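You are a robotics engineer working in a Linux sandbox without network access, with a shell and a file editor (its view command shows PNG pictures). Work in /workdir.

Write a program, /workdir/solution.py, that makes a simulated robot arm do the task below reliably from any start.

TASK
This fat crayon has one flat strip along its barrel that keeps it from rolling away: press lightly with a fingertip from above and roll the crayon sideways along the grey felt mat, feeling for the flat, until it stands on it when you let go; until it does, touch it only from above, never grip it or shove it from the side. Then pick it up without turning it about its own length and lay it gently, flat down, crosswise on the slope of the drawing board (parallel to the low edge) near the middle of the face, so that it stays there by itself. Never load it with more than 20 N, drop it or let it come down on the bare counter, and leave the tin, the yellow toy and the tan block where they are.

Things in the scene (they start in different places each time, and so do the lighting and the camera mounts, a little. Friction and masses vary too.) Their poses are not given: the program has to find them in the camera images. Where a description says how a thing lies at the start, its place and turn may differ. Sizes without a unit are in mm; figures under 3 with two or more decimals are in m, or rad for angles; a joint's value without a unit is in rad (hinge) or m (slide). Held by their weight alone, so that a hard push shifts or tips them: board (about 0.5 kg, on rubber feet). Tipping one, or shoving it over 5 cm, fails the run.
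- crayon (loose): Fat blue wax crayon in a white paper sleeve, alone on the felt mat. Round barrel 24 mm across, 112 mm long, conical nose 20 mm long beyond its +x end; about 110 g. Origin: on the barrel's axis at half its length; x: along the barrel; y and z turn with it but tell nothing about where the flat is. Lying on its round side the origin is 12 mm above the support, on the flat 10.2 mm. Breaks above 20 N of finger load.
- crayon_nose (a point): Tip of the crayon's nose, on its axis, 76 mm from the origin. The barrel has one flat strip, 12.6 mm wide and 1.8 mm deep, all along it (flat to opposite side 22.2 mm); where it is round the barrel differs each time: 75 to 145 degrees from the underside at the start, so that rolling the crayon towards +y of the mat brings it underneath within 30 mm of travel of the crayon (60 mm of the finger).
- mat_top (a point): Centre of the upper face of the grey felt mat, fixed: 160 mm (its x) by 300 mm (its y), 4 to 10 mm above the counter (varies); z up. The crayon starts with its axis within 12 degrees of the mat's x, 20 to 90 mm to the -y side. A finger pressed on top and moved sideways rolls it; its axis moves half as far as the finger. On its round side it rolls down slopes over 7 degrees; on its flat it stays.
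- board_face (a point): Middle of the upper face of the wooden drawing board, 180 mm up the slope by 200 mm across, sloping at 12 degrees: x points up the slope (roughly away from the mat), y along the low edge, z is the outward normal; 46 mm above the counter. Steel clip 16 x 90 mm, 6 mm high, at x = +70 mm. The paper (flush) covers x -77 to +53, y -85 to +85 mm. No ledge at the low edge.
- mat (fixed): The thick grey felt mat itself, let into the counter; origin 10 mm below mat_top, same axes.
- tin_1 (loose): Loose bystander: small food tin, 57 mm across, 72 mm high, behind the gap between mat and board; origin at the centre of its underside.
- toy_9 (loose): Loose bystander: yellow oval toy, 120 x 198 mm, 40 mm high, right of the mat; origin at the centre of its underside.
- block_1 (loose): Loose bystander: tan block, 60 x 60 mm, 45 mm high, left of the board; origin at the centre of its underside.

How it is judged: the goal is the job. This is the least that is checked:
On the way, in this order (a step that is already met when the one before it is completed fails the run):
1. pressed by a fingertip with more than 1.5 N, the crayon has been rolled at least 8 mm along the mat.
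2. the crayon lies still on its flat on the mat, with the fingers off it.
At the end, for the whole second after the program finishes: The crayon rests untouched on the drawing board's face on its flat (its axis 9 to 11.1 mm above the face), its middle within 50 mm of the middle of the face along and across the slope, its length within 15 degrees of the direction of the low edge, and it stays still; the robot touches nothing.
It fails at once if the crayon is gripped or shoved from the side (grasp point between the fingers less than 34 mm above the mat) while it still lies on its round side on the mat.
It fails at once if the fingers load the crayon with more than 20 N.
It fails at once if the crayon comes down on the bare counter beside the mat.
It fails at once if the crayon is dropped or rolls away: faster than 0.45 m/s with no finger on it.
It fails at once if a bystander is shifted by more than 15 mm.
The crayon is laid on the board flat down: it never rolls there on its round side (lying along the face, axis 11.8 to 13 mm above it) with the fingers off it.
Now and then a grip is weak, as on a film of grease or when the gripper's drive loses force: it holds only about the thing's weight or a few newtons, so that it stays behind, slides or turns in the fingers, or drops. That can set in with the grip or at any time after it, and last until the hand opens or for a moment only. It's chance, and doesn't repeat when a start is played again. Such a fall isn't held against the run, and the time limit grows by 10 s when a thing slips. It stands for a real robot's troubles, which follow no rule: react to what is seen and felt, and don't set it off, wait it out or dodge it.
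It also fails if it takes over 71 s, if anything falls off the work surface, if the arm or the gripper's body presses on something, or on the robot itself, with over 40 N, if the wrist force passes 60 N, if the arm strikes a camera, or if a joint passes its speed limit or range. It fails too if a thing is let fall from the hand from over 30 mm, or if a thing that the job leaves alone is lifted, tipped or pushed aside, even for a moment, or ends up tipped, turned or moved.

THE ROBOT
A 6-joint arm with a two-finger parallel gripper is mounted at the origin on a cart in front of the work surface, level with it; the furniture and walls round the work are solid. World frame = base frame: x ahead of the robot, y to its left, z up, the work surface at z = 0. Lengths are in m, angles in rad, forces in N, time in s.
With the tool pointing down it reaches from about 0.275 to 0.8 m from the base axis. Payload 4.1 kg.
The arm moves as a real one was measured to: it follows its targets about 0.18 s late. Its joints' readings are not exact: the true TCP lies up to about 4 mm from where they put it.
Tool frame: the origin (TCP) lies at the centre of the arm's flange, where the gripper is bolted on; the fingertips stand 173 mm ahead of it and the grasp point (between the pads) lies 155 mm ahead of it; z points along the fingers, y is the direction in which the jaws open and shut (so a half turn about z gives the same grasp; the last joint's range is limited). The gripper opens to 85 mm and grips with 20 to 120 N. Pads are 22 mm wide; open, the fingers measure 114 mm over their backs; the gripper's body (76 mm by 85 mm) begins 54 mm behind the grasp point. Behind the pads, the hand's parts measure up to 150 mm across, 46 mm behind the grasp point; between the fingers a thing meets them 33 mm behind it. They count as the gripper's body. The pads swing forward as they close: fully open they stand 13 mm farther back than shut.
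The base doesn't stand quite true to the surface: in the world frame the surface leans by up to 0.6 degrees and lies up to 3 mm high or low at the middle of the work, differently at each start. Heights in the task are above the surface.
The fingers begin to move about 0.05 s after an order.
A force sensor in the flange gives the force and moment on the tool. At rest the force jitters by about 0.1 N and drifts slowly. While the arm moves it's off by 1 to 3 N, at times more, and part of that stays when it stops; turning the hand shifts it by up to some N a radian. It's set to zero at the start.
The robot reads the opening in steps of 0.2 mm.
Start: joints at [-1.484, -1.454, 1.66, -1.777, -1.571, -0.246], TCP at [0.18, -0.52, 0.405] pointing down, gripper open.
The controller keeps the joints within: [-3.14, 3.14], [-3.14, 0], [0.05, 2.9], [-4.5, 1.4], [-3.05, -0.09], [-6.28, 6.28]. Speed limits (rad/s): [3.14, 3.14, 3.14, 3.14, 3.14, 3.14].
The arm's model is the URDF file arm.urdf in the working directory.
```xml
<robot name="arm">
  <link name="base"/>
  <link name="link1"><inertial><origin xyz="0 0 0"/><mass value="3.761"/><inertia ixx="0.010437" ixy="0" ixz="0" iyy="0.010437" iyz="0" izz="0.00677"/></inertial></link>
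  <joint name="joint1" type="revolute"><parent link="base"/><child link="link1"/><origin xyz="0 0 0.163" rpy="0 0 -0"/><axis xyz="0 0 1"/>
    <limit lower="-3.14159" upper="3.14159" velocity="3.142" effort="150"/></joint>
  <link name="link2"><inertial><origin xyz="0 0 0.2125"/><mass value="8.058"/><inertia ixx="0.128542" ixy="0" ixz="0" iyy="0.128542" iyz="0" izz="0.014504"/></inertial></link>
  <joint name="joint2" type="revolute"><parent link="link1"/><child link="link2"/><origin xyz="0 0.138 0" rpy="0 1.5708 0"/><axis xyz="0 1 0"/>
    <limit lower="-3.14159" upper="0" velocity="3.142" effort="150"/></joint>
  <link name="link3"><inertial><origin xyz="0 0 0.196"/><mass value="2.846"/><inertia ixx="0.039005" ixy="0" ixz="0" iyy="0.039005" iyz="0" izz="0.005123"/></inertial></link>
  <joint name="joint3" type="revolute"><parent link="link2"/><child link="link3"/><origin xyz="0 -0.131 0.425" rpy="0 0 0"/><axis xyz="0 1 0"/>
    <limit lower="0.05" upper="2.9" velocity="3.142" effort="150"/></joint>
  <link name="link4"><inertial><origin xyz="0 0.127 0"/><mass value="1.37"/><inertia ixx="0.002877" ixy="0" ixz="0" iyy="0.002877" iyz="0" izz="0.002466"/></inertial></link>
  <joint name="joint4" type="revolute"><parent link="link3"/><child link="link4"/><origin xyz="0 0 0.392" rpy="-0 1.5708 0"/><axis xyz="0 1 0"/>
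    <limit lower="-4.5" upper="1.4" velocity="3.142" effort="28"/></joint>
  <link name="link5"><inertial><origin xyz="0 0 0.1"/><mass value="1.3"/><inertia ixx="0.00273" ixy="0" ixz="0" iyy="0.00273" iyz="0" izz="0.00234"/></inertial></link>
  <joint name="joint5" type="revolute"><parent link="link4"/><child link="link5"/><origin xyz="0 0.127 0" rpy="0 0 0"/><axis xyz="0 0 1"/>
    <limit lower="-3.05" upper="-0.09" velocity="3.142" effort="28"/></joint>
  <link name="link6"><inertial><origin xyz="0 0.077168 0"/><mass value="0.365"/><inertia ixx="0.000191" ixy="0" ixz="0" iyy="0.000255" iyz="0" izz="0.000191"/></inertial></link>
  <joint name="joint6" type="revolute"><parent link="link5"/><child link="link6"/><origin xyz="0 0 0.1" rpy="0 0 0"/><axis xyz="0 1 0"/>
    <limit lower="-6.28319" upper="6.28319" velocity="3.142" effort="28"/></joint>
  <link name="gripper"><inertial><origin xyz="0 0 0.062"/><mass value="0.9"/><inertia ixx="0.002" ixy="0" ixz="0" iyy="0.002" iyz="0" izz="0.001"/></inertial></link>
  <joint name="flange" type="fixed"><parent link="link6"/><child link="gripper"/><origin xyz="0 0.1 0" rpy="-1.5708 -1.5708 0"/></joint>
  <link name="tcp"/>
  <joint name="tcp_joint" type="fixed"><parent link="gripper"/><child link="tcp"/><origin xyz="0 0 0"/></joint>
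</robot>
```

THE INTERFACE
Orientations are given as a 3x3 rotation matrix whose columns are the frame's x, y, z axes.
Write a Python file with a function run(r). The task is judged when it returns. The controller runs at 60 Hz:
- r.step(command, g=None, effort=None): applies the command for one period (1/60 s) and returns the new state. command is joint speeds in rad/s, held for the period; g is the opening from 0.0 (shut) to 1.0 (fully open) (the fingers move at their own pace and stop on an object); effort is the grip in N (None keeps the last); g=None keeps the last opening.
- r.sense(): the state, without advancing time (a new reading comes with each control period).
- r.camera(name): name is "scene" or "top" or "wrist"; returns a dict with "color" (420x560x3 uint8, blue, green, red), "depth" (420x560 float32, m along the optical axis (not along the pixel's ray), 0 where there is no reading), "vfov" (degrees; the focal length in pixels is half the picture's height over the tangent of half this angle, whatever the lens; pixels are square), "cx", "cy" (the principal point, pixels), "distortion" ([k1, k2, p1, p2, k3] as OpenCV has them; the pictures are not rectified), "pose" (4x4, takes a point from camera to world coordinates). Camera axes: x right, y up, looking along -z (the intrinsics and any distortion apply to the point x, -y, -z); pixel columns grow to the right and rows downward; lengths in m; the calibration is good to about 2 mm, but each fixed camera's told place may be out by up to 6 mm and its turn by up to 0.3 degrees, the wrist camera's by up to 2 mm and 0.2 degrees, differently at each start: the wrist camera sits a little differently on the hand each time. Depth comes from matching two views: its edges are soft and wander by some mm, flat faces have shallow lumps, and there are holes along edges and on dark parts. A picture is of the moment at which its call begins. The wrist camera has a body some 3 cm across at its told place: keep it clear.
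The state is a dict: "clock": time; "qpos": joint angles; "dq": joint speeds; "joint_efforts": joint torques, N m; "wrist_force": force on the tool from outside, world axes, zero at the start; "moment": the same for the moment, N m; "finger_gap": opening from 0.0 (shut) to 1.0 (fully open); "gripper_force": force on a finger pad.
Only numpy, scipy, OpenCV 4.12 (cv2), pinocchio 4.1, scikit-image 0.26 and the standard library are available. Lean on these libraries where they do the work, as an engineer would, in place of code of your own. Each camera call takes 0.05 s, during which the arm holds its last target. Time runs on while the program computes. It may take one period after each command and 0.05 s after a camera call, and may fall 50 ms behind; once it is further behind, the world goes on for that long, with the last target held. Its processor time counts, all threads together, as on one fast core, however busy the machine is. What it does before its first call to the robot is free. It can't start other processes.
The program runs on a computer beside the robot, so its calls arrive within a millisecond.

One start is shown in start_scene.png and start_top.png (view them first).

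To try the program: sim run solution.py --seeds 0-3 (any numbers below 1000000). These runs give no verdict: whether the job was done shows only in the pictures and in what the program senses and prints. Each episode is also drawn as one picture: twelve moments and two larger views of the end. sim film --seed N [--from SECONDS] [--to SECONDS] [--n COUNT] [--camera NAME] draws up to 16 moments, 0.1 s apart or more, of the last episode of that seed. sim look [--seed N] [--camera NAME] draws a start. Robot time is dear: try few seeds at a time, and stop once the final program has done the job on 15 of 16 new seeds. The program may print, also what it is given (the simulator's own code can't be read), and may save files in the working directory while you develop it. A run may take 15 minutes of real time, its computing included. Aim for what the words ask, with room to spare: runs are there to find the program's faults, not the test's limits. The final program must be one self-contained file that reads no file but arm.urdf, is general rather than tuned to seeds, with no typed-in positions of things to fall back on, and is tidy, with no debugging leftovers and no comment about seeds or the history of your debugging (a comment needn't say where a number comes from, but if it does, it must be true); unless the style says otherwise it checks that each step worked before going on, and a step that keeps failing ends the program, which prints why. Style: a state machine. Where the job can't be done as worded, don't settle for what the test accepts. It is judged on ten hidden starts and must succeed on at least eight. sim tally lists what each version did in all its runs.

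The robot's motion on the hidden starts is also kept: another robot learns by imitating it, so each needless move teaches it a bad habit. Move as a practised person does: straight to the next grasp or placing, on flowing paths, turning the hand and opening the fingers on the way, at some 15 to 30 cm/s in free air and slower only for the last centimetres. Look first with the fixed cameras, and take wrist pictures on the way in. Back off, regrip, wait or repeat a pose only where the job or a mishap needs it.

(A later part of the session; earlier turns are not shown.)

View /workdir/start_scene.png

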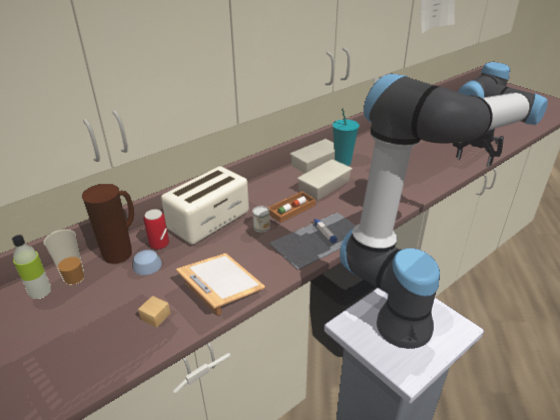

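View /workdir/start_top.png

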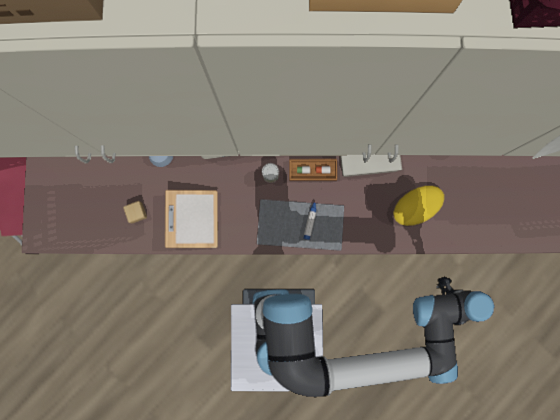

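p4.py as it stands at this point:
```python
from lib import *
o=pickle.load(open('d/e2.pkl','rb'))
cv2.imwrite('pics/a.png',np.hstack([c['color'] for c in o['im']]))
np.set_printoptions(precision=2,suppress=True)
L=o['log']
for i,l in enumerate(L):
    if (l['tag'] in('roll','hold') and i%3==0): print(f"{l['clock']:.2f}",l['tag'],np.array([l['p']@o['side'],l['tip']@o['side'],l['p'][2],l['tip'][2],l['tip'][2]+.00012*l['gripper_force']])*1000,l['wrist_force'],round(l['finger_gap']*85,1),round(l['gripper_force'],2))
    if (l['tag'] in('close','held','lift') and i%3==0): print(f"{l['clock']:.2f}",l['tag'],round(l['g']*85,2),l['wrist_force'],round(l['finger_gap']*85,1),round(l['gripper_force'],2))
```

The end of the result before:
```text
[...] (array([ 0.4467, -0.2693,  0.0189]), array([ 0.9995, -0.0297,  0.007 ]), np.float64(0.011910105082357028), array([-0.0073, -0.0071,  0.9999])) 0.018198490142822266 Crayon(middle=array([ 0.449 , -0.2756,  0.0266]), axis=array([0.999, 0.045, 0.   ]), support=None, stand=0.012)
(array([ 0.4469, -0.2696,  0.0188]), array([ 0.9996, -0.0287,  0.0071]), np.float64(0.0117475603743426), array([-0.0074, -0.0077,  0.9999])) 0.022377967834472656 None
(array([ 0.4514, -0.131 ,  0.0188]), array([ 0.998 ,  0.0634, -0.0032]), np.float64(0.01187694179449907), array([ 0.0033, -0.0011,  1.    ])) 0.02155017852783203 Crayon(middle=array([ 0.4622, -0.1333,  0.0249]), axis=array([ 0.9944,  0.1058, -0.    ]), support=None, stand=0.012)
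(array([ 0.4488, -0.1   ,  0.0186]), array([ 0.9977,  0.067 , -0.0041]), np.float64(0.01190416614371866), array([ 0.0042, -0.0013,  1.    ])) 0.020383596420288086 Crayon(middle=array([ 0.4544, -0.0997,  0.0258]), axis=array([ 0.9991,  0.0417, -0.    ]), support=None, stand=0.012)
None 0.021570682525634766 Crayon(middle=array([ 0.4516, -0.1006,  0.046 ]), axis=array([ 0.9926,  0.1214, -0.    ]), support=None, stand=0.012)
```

```bash
cd /workdir; cat solution.py devtail.py > dev.py; sim run dev.py --seeds 1-2
```

```text
seed 1: ran (20.65 s)
  peaks (forces smoothed over 0.04 s; joint_speed as a share of its limit): {'wrist_N': 10.39, 'joint_speed': 0.58}
  printed:
      0.0 s  SURVEY
      0.0 s  REACH
          meas [ 450.8 -132.1   18.7] yaw 3.9 stand 11.88 n [ 0.004 -0.   ] d [ 5.4 -8.3 -3.7] 11ms
      2.6 s  TOUCH
      4.5 s  ROLL
      7.4 s  LET_GO
          meas [ 448.7 -109.    16.8] yaw 4.0 stand 10.12 n [ 0.004 -0.001] d [-0.6  0.9 -1.9] 16ms
      8.5 s  GRIP
      9.8 s  CARRY
     12.1 s  LAY
          meas [423.  284.4  57.5] yaw -6.4 stand 9.68 n [-0.015 -0.21 ] d [ 2.9 -0.4  0.3] 15ms
     13.6 s  RELEASE
             the crayon did not stay where it was laid
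     14.8 s  SEARCH
             the crayon is nowhere to be seen
     15.8 s  SEARCH
             the crayon is nowhere to be seen
     16.9 s  SEARCH
             the crayon is nowhere to be seen
     17.9 s  SEARCH
             the crayon is nowhere to be seen
    Stopped SEARCH keeps failing: the crayon is nowhere to be seen
    key 3110_-37 pad peaks {'reach': 0, 'touch': 0.3, 'roll': 2.8, 'let_go': 2.0, 'grip': 6.5, 'carry': 7.6, 'lay': 8.0, 'release': 8.1, 'search': 0} touch_err -0.0017212171874445292 felt True in_hand (array([-16. ,  -0.2, 164.2]), array([1.   , 0.008, 0.005]))
seed 2: ran (16.93 s)
  peaks (forces smoothed over 0.04 s; joint_speed as a share of its limit): {'wrist_N': 10.16, 'joint_speed': 0.58}
  printed:
      0.0 s  SURVEY
      0.0 s  REACH
          meas [ 460.  -145.6   20.2] yaw -16.0 stand 11.85 n [-0.005 -0.006] d [-5.5 -0.4 -8.9] 12ms
      2.6 s  TOUCH
      4.4 s  ROLL
      7.6 s  LET_GO
          meas [ 465.5 -126.    18.5] yaw -16.5 stand 10.07 n [-0.006 -0.006] d [-0.3 -0.8 -1.8] 11ms
      8.7 s  GRIP
     10.0 s  CARRY
     12.5 s  LAY
          meas [466.  294.9  58.2] yaw -3.4 stand 9.66 n [-0.016 -0.216] d [-0.  -0.1  0.1] 15ms
     14.1 s  RELEASE
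          meas [466.6 295.1  57.9] yaw -3.2 stand 9.70 n [-0.015 -0.216] d [ 0.6  0.2 -0.2] 19ms
    DONE offset [0.4 0.2]
    key 2781_-256 pad peaks {'reach': 0, 'touch': 0.3, 'roll': 3.0, 'let_go': 2.4, 'grip': 6.4, 'carry': 7.6, 'lay': 8.0, 'release': 8.1} touch_err -0.0013412382680724026 felt True in_hand (array([-3.400e+00,  1.000e-01,  1.643e+02]), array([ 1.   , -0.001,  0.015]))
seed 1 drawn, picture: /workdir/pics/film_8_1.png
seed 2 drawn, picture: /workdir/pics/film_8_2.png
2 run
```

View /workdir/pics/film_8_1.png

```bash
cd /workdir; cat > shots.py <<'E'
import sys,pickle,cv2,numpy as np
o=pickle.load(open(f'd/run_{sys.argv[1]}.pkl','rb'))
ims=[]
for s in o['shots'][2:14]:
    im=s['color'].copy();cv2.putText(im,s['tag'],(5,25),0,.8,(0,0,255),2);ims.append(im)
while len(ims)%3: ims.append(ims[0]*0)
cv2.imwrite('pics/a.png',np.vstack([np.hstack(ims[i:i+3]) for i in range(0,len(ims),3)]))
E
cat > lg.py <<'E'
import sys,pickle,numpy as np
np.set_printoptions(precision=2,suppress=True)
o=pickle.load(open(f'd/run_{sys.argv[1]}.pkl','rb'))
for i,l in enumerate(o['log']):
    if l['tag'] in sys.argv[3:] and i%int(sys.argv[2])==0: print(f"{l['clock']:.2f}",l['tag'],l['pose'][:3]*1e3,l['tip']*1e3,l['wrist_force'],'g %.2f %.1f F %.2f'%(l['g']*85,l['finger_gap']*85,l['gripper_force']))
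E
python3 shots.py 3110_-37; python3 lg.py 3110_-37 4 touch roll grip lay release
```

View /workdir/pics/a.png

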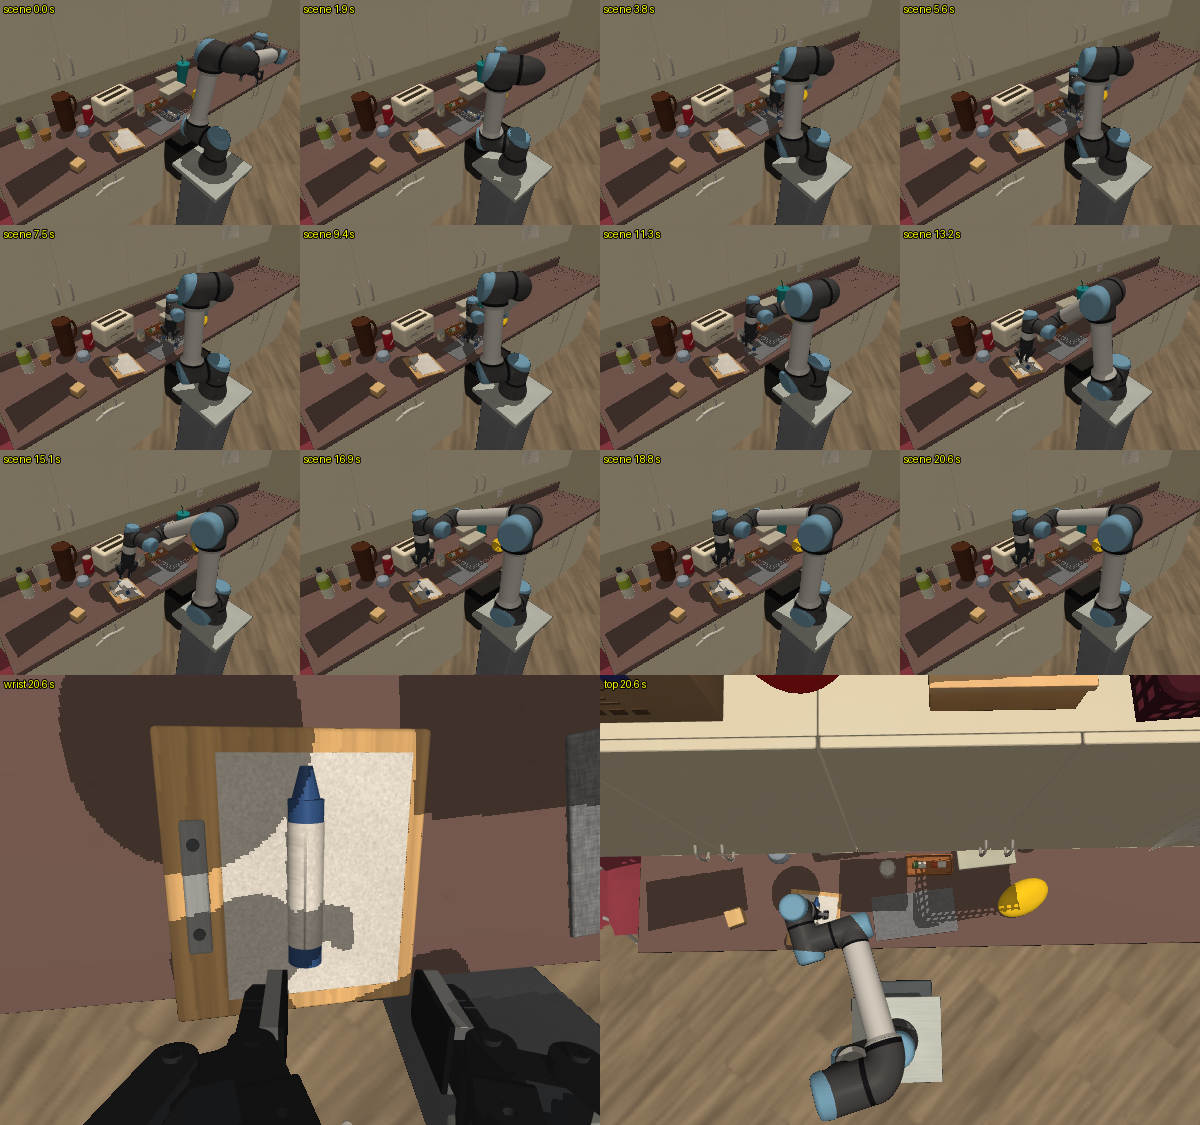

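```text
2.77 touch [ 446.01 -125.34  105.5 ] [ 443.84 -126.19  118.12] [0.94 1.58 0.45] g 29.00 29.1 F 0.00
2.83 touch [ 447.77 -129.47   99.22] [ 444.73 -125.2   114.  ] [1.27 1.94 0.51] g 29.00 29.1 F 0.00
2.90 touch [ 450.18 -135.12   92.57] [ 445.65 -125.82  109.27] [0.64 2.14 0.24] g 29.00 29.1 F 0.00
2.97 touch [ 452.58 -140.76   84.63] [ 447.04 -128.17  103.84] [0.49 1.88 0.59] g 29.00 29.1 F 0.00
3.03 touch [ 454.32 -144.89   75.81] [ 448.91 -132.08   97.64] [1.8  1.61 0.35] g 29.00 29.1 F 0.00
3.10 touch [ 454.95 -146.4    66.67] [ 450.97 -136.66   90.54] [1.02 1.09 0.31] g 29.00 29.1 F 0.00
3.17 touch [ 454.93 -146.4    57.87] [ 452.74 -140.77   82.54] [1.08 0.86 0.4 ] g 29.00 29.1 F 0.00
3.23 touch [ 454.9  -146.4    50.06] [ 453.88 -143.52   73.99] [ 1.93  1.2  -0.71] g 29.00 29.1 F 0.00
3.30 touch [ 454.88 -146.39   43.87] [ 454.48 -145.02   65.4 ] [ 0.87  1.01 -0.22] g 29.00 29.1 F 0.00
3.37 touch [ 454.86 -146.39   39.2 ] [ 454.73 -145.76   57.34] [ 0.73  1.18 -0.33] g 29.00 29.1 F 0.00
3.43 touch [ 454.85 -146.39   35.82] [ 454.81 -146.1    50.32] [1.44 1.12 0.21] g 29.00 29.1 F 0.00
3.50 touch [ 454.84 -146.39   34.05] [ 454.82 -146.25   44.54] [ 1.19  1.58 -0.75] g 29.00 29.1 F 0.00
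3.57 touch [ 454.84 -146.39   33.62] [ 454.8  -146.31   40.1 ] [ 0.9   1.1  -1.03] g 29.00 29.1 F 0.00
3.63 touch [ 454.84 -146.39   33.22] [ 454.82 -146.36   37.16] [ 1.56  1.2  -0.53] g 29.00 29.1 F 0.00
3.70 touch [ 454.83 -146.39   32.82] [ 454.79 -146.35   35.33] [ 1.15  1.05 -0.49] g 29.00 29.1 F 0.00
3.77 touch [ 454.83 -146.39   32.42] [ 454.8  -146.36   34.22] [ 1.1   1.69 -0.57] g 29.00 29.1 F 0.00
3.83 touch [ 454.83 -146.39   32.02] [ 454.81 -146.37   33.47] [ 1.12  1.51 -0.29] g 29.00 29.1 F 0.00
3.90 touch [ 454.83 -146.39   31.62] [ 454.82 -146.39   32.91] [0.8  1.54 0.22] g 29.00 29.1 F 0.00
3.97 touch [ 454.83 -146.39   31.22] [ 454.82 -146.39   32.43] [1.44 1.37 0.04] g 29.00 29.1 F 0.00
4.03 touch [ 454.83 -146.39   30.82] [ 454.82 -146.39   31.99] [1.09 1.16 0.1 ] g 29.00 29.1 F 0.00
4.10 touch [ 454.82 -146.39   30.42] [ 454.83 -146.39   31.58] [ 0.89  1.46 -0.31] g 29.00 29.1 F 0.00
4.17 touch [ 454.82 -146.39   30.02] [ 454.82 -146.39   31.17] [ 0.9   1.41 -0.13] g 29.00 29.1 F 0.00
4.23 touch [ 454.82 -146.39   29.62] [ 454.83 -146.39   30.77] [1.3  0.86 0.16] g 29.00 29.1 F 0.00
4.30 touch [ 454.82 -146.39   29.22] [ 454.82 -146.39   30.36] [0.93 1.46 0.16] g 29.00 29.1 F 0.00
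4.37 touch [ 454.82 -146.39   28.82] [ 454.82 -146.39   29.96] [1.08 1.19 0.37] g 29.00 29.1 F 0.00
4.43 touch [ 454.82 -146.39   28.42] [ 454.82 -146.39   29.56] [1.06 1.24 0.16] g 29.00 29.1 F 0.00
4.50 roll [ 454.82 -146.39   28.31] [ 454.82 -146.39   29.16] [1.14 1.38 2.03] g 29.00 29.1 F 0.77
4.57 roll [ 454.82 -146.39   28.5 ] [ 454.9  -146.46   28.88] [0.28 1.25 4.3 ] g 29.00 29.1 F 2.20
4.63 roll [ 454.82 -146.39   28.5 ] [ 454.96 -146.53   28.8 ] [0.12 1.28 4.93] g 29.00 29.1 F 2.52
4.70 roll [ 454.8  -146.14   28.5 ] [ 454.97 -146.55   28.78] [-0.6   0.89  5.2 ] g 29.00 29.1 F 2.57
4.77 roll [ 454.74 -145.22   28.5 ] [ 454.98 -146.52   28.78] [-0.22  1.46  5.13] g 29.00 29.1 F 2.60
4.83 roll [ 454.65 -143.89   28.5 ] [ 454.98 -146.3    28.78] [-0.19  0.92  5.62] g 29.00 29.1 F 2.65
4.90 roll [ 454.56 -142.56   28.51] [ 454.94 -145.73   28.79] [-0.37  0.85  5.99] g 29.00 29.1 F 2.74
4.97 roll [ 454.46 -141.23   28.53] [ 454.88 -144.82   28.79] [-0.42  0.42  5.57] g 29.00 29.1 F 2.82
5.03 roll [ 454.37 -139.9    28.54] [ 454.8 -143.7   28.8] [-0.25  0.79  5.91] g 29.00 29.1 F 2.82
5.10 roll [ 454.28 -138.57   28.55] [ 454.72 -142.46   28.81] [-0.13  1.43  5.29] g 29.00 29.1 F 2.77
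5.17 roll [ 454.19 -137.24   28.56] [ 454.63 -141.18   28.83] [-0.23  1.11  5.58] g 29.00 29.1 F 2.71
5.23 roll [ 454.1  -135.91   28.56] [ 454.55 -139.87   28.84] [0.15 1.69 5.44] g 29.00 29.1 F 2.63
5.30 roll [ 454.01 -134.58   28.56] [ 454.47 -138.55   28.84] [0.04 0.72 5.33] g 29.00 29.1 F 2.60
5.37 roll [ 453.92 -133.25   28.55] [ 454.38 -137.22   28.84] [0.2  0.97 5.44] g 29.00 29.1 F 2.56
5.43 roll [ 453.83 -131.92   28.55] [ 454.3  -135.89   28.84] [0.42 0.61 5.  ] g 29.00 29.1 F 2.55
5.50 roll [ 453.74 -130.59   28.55] [ 454.21 -134.56   28.84] [0.28 0.55 5.1 ] g 29.00 29.1 F 2.53
5.57 roll [ 453.65 -129.26   28.55] [ 454.12 -133.24   28.84] [0.92 1.29 5.52] g 29.00 29.1 F 2.52
5.63 roll [ 453.56 -127.93   28.55] [ 454.04 -131.9    28.85] [0.57 1.23 5.11] g 29.00 29.1 F 2.51
5.70 roll [ 453.47 -126.6    28.55] [ 453.95 -130.57   28.84] [0.3  0.83 4.81] g 29.00 29.1 F 2.49
5.77 roll [ 453.38 -125.27   28.55] [ 453.86 -129.24   28.84] [0.12 1.03 4.97] g 29.00 29.1 F 2.50
5.83 roll [ 453.29 -123.94   28.55] [ 453.77 -127.91   28.84] [0.51 0.8  5.04] g 29.00 29.1 F 2.48
5.90 roll [ 453.2  -122.61   28.55] [ 453.69 -126.58   28.85] [0.24 1.23 4.97] g 29.00 29.1 F 2.48
5.97 roll [ 453.11 -121.28   28.54] [ 453.6  -125.25   28.84] [-0.23  1.17  4.8 ] g 29.00 29.1 F 2.44
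6.03 roll [ 453.01 -119.95   28.53] [ 453.51 -123.92   28.84] [0.4  0.52 5.17] g 29.00 29.1 F 2.37
6.10 roll [ 452.92 -118.62   28.52] [ 453.42 -122.58   28.83] [0.48 1.27 4.85] g 29.00 29.1 F 2.30
6.17 roll [ 452.83 -117.29   28.5 ] [ 453.32 -121.24   28.82] [0.53 0.72 4.28] g 29.00 29.1 F 2.21
6.23 roll [ 452.74 -115.96   28.47] [ 453.22 -119.9    28.8 ] [0.63 1.48 4.12] g 29.00 29.1 F 2.18
6.30 roll [ 452.65 -114.63   28.45] [ 453.13 -118.57   28.77] [0.7  1.03 4.14] g 29.00 29.1 F 2.23
6.37 roll [ 452.56 -113.3    28.44] [ 453.03 -117.25   28.75] [0.31 0.75 4.23] g 29.00 29.1 F 2.35
6.43 roll [ 452.47 -111.97   28.44] [ 452.94 -115.94   28.74] [0.96 1.54 5.34] g 29.00 29.1 F 2.55
6.50 roll [ 452.38 -110.64   28.46] [ 452.85 -114.63   28.75] [0.8  0.58 5.23] g 29.00 29.1 F 2.67
6.57 roll [ 452.29 -109.31   28.47] [ 452.76 -113.3    28.74] [0.74 1.41 5.23] g 29.00 29.1 F 2.65
6.63 roll [ 452.2  -107.98   28.45] [ 452.66 -111.94   28.74] [0.93 1.23 5.03] g 29.00 29.1 F 2.50
6.70 roll [ 452.11 -106.65   28.42] [ 452.56 -110.59   28.72] [0.3  0.78 4.63] g 29.00 29.1 F 2.19
6.77 roll [ 452.02 -105.32   28.34] [ 452.45 -109.22   28.68] [0.97 1.11 3.88] g 29.00 29.1 F 1.78
6.83 roll [ 451.93 -103.99   28.24] [ 452.34 -107.86   28.62] [1.1  1.64 2.19] g 29.00 29.1 F 1.35
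6.90 roll [ 451.83 -102.66   28.11] [ 452.23 -106.5    28.53] [1.4  1.46 1.57] g 29.00 29.1 F 0.92
6.97 roll [ 451.78 -101.86   27.95] [ 452.11 -105.15   28.41] [1.69 1.56 1.56] g 29.00 29.1 F 0.51
7.03 roll [ 451.78 -101.86   27.77] [ 452.01 -103.84   28.27] [2.06 1.42 0.28] g 29.00 29.1 F 0.21
7.10 roll [ 451.78 -101.86   27.57] [ 451.89 -102.89   28.09] [ 1.17  0.9  -0.09] g 29.00 29.1 F 0.00
7.17 roll [ 451.78 -101.86   27.37] [ 451.82 -102.38   27.9 ] [ 1.13  0.92 -0.1 ] g 29.00 29.1 F 0.00
7.23 roll [ 451.78 -101.86   27.19] [ 451.8  -102.12   27.72] [ 1.25  0.69 -0.04] g 29.00 29.1 F 0.00
7.30 roll [ 451.78 -101.86   27.01] [ 451.79 -101.98   27.54] [ 1.    0.7  -0.24] g 29.00 29.1 F 0.04
7.37 roll [ 451.78 -101.86   26.88] [ 451.8  -101.93   27.37] [0.51 0.89 2.24] g 29.00 29.1 F 0.95
8.62 grip [ 452.36 -109.61   47.94] [ 452.39 -109.33   48.5 ] [ 2.4   8.58 -0.51] g 44.00 44.0 F 0.00
8.68 grip [ 452.24 -109.45   45.3 ] [ 452.43 -109.51   48.58] [ 2.42  8.31 -0.23] g 44.00 44.0 F 0.00
8.75 grip [ 452.08 -109.23   41.16] [ 452.42 -109.56   47.98] [2.7  8.39 0.35] g 44.00 44.0 F 0.00
8.82 grip [ 451.92 -109.01   35.89] [ 452.39 -109.51   46.29] [2.26 7.77 0.68] g 44.00 44.0 F 0.00
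8.88 grip [ 451.79 -108.84   29.95] [ 452.23 -109.34   43.22] [2.19 7.95 0.48] g 44.00 44.0 F 0.00
8.95 grip [ 451.73 -108.78   23.88] [ 452.17 -109.2    39.13] [ 2.13  8.43 -0.  ] g 44.00 44.0 F 0.00
9.02 grip [ 451.71 -108.78   18.22] [ 452.05 -109.07   34.12] [ 2.29  7.77 -0.27] g 44.00 44.0 F 0.00
9.08 grip [ 451.69 -108.77   13.46] [ 451.94 -108.96   28.62] [2.61 7.88 0.05] g 44.00 44.0 F 0.00
9.15 grip [ 451.68 -108.77   10.03] [ 451.85 -108.88   23.12] [2.71 8.36 0.59] g 44.00 44.0 F 0.00
9.22 grip [ 451.67 -108.77    8.23] [ 451.77 -108.83   18.1 ] [2.62 8.45 0.35] g 44.00 44.0 F 0.00
9.28 grip [ 451.67 -108.77    8.  ] [ 451.68 -108.78   14.  ] [ 2.59  8.79 -0.16] g 41.33 44.0 F 0.00
9.35 grip [ 451.67 -108.77    8.  ] [ 451.66 -108.77   11.21] [ 2.18  8.07 -0.04] g 36.00 40.6 F 0.00
9.42 grip [ 451.67 -108.77    8.  ] [ 451.62 -108.74    9.6 ] [ 2.26  8.48 -0.17] g 30.67 35.2 F 0.00
9.48 grip [ 451.67 -108.77    8.  ] [ 451.62 -108.75    8.77] [2.49 8.42 0.13] g 26.24 30.1 F 0.00
9.55 grip [ 451.67 -108.77    8.  ] [ 451.64 -108.76    8.37] [2.62 8.49 0.15] g 24.33 25.9 F 0.00
9.62 grip [ 451.67 -108.77    8.  ] [ 451.65 -108.75    8.17] [2.46 8.56 0.37] g 23.69 24.3 F 0.00
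9.68 grip [ 451.67 -108.77    8.  ] [ 451.67 -108.76    8.09] [1.52 8.85 2.31] g 23.38 23.7 F 2.16
9.75 grip [ 451.67 -108.77    8.  ] [ 451.68 -108.77    8.1 ] [0.99 9.02 4.  ] g 23.23 23.5 F 5.82
12.20 lay [435.76 280.26  69.73] [436.15 269.88  74.12] [ 2.53  6.95 -0.67] g 23.21 23.3 F 7.42
12.27 lay [435.81 280.84  67.03] [435.81 276.69  71.92] [ 2.61  6.47 -0.94] g 23.21 23.3 F 7.42
12.33 lay [435.87 281.49  63.97] [435.77 278.55  70.45] [ 2.92  5.45 -0.39] g 23.21 23.3 F 7.42
12.40 lay [435.93 282.13  60.99] [435.79 279.77  68.44] [ 2.73  5.54 -0.09] g 23.21 23.3 F 7.42
12.47 lay [435.97 282.67  58.46] [435.8  280.68  65.93] [2.54 6.26 0.03] g 23.21 23.3 F 7.42
12.53 lay [436.   283.1   56.48] [435.83 281.43  63.27] [ 2.4   5.93 -0.41] g 23.21 23.3 F 7.42
12.60 lay [436.03 283.48  54.69] [435.86 282.05  60.72] [ 2.49  6.25 -0.23] g 23.21 23.3 F 7.42
12.67 lay [436.05 283.78  53.3 ] [435.9  282.59  58.49] [ 2.63  6.13 -0.05] g 23.21 23.3 F 7.42
12.73 lay [436.06 283.96  52.47] [435.92 283.03  56.45] [ 2.38  5.72 -0.12] g 23.21 23.3 F 7.42
12.80 lay [436.06 284.02  52.18] [435.93 283.39  54.79] [ 2.71  6.03 -0.65] g 23.21 23.3 F 7.42
12.87 lay [436.07 284.11  51.79] [435.94 283.65  53.59] [ 2.77  6.02 -0.87] g 23.21 23.3 F 7.42
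12.93 lay [436.08 284.19  51.4 ] [435.96 283.83  52.79] [ 2.82  6.25 -0.67] g 23.21 23.3 F 7.42
13.00 lay [436.08 284.28  51.01] [435.98 283.96  52.21] [ 2.81  5.49 -0.47] g 23.21 23.3 F 7.42
13.07 lay [436.09 284.36  50.62] [435.99 284.06  51.72] [ 2.81  5.8  -0.43] g 23.21 23.3 F 7.42
13.13 lay [436.09 284.45  50.23] [436.   284.16  51.3 ] [ 2.64  5.79 -0.05] g 23.21 23.3 F 7.42
13.20 lay [436.1  284.53  49.83] [436.   284.25  50.88] [ 2.37  5.63 -0.3 ] g 23.21 23.3 F 7.42
13.27 lay [436.11 284.61  49.44] [436.01 284.34  50.48] [ 2.83  6.42 -0.61] g 23.21 23.3 F 7.42
13.33 lay [436.11 284.7   49.05] [436.02 284.43  50.08] [ 2.74  6.18 -0.44] g 23.21 23.3 F 7.42
13.40 lay [436.12 284.78  48.66] [436.03 284.51  49.69] [ 2.68  5.82 -0.32] g 23.21 23.3 F 7.42
13.47 lay [436.12 284.87  48.27] [436.03 284.6   49.3 ] [ 2.9   5.92 -0.18] g 23.21 23.3 F 7.42
13.53 lay [436.13 284.95  47.88] [436.04 284.68  48.91] [ 2.7   6.14 -0.18] g 23.21 23.3 F 7.42
13.60 lay [436.13 285.04  47.49] [436.05 284.77  48.52] [0.15 3.91 5.71] g 23.21 23.3 F 7.87
13.72 release [436.12 284.82  48.47] [436.2  284.85  48.42] [-0.95  3.26  6.66] g 23.61 23.3 F 7.92
13.78 release [436.12 284.82  48.47] [436.19 284.82  48.47] [1.53 5.   2.72] g 24.15 23.7 F 1.90
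13.85 release [436.12 284.82  48.47] [436.17 284.82  48.45] [2.67 6.22 0.25] g 25.59 24.3 F 0.00
13.92 release [436.12 284.82  48.47] [436.13 284.82  48.44] [2.65 6.39 0.57] g 30.77 26.1 F 0.00
13.98 release [436.12 284.82  48.47] [436.13 284.82  48.45] [2.74 6.2  0.72] g 37.43 31.5 F 0.00
14.05 release [436.12 284.82  48.47] [436.13 284.82  48.46] [2.86 6.34 0.38] g 44.10 38.2 F 0.00
14.12 release [436.1  284.57  49.64] [436.12 284.82  48.46] [2.8 6.  0.3] g 44.10 43.8 F 0.00
14.18 release [436.05 283.84  53.05] [436.07 284.77  48.58] [3.4  5.93 0.63] g 44.10 44.2 F 0.00
14.25 release [435.97 282.66  58.49] [436.03 284.57  49.46] [2.64 6.01 0.58] g 44.10 44.2 F 0.00
14.32 release [435.86 281.13  65.58] [435.96 284.07  51.72] [ 2.27  6.17 -0.35] g 44.10 44.2 F 0.00
14.38 release [435.74 279.36  73.83] [435.9  283.21  55.64] [2.27 5.94 0.01] g 44.10 44.2 F 0.00
14.45 release [435.6  277.45  82.68] [435.87 282.02  61.2 ] [ 1.65  6.85 -0.5 ] g 44.10 44.2 F 0.00
14.52 release [435.47 275.54  91.53] [435.83 280.55  68.12] [ 2.1   6.75 -0.17] g 44.10 44.2 F 0.00
14.58 release [435.35 273.76  99.79] [435.81 278.88  75.99] [ 2.13  6.78 -0.24] g 44.10 44.2 F 0.00
14.65 release [435.24 272.23 106.87] [435.76 277.11  84.28] [2.73 5.49 0.34] g 44.10 44.2 F 0.00
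14.72 release [435.16 271.06 112.31] [435.69 275.37  92.46] [2.46 5.78 0.57] g 44.10 44.2 F 0.00
14.78 release [435.11 270.32 115.72] [435.6  273.77  99.96] [3.05 5.52 0.49] g 44.10 44.2 F 0.00
14.85 release [435.09 270.07 116.89] [435.52 272.42 106.29] [2.46 6.2  1.3 ] g 44.10 44.2 F 0.00
```

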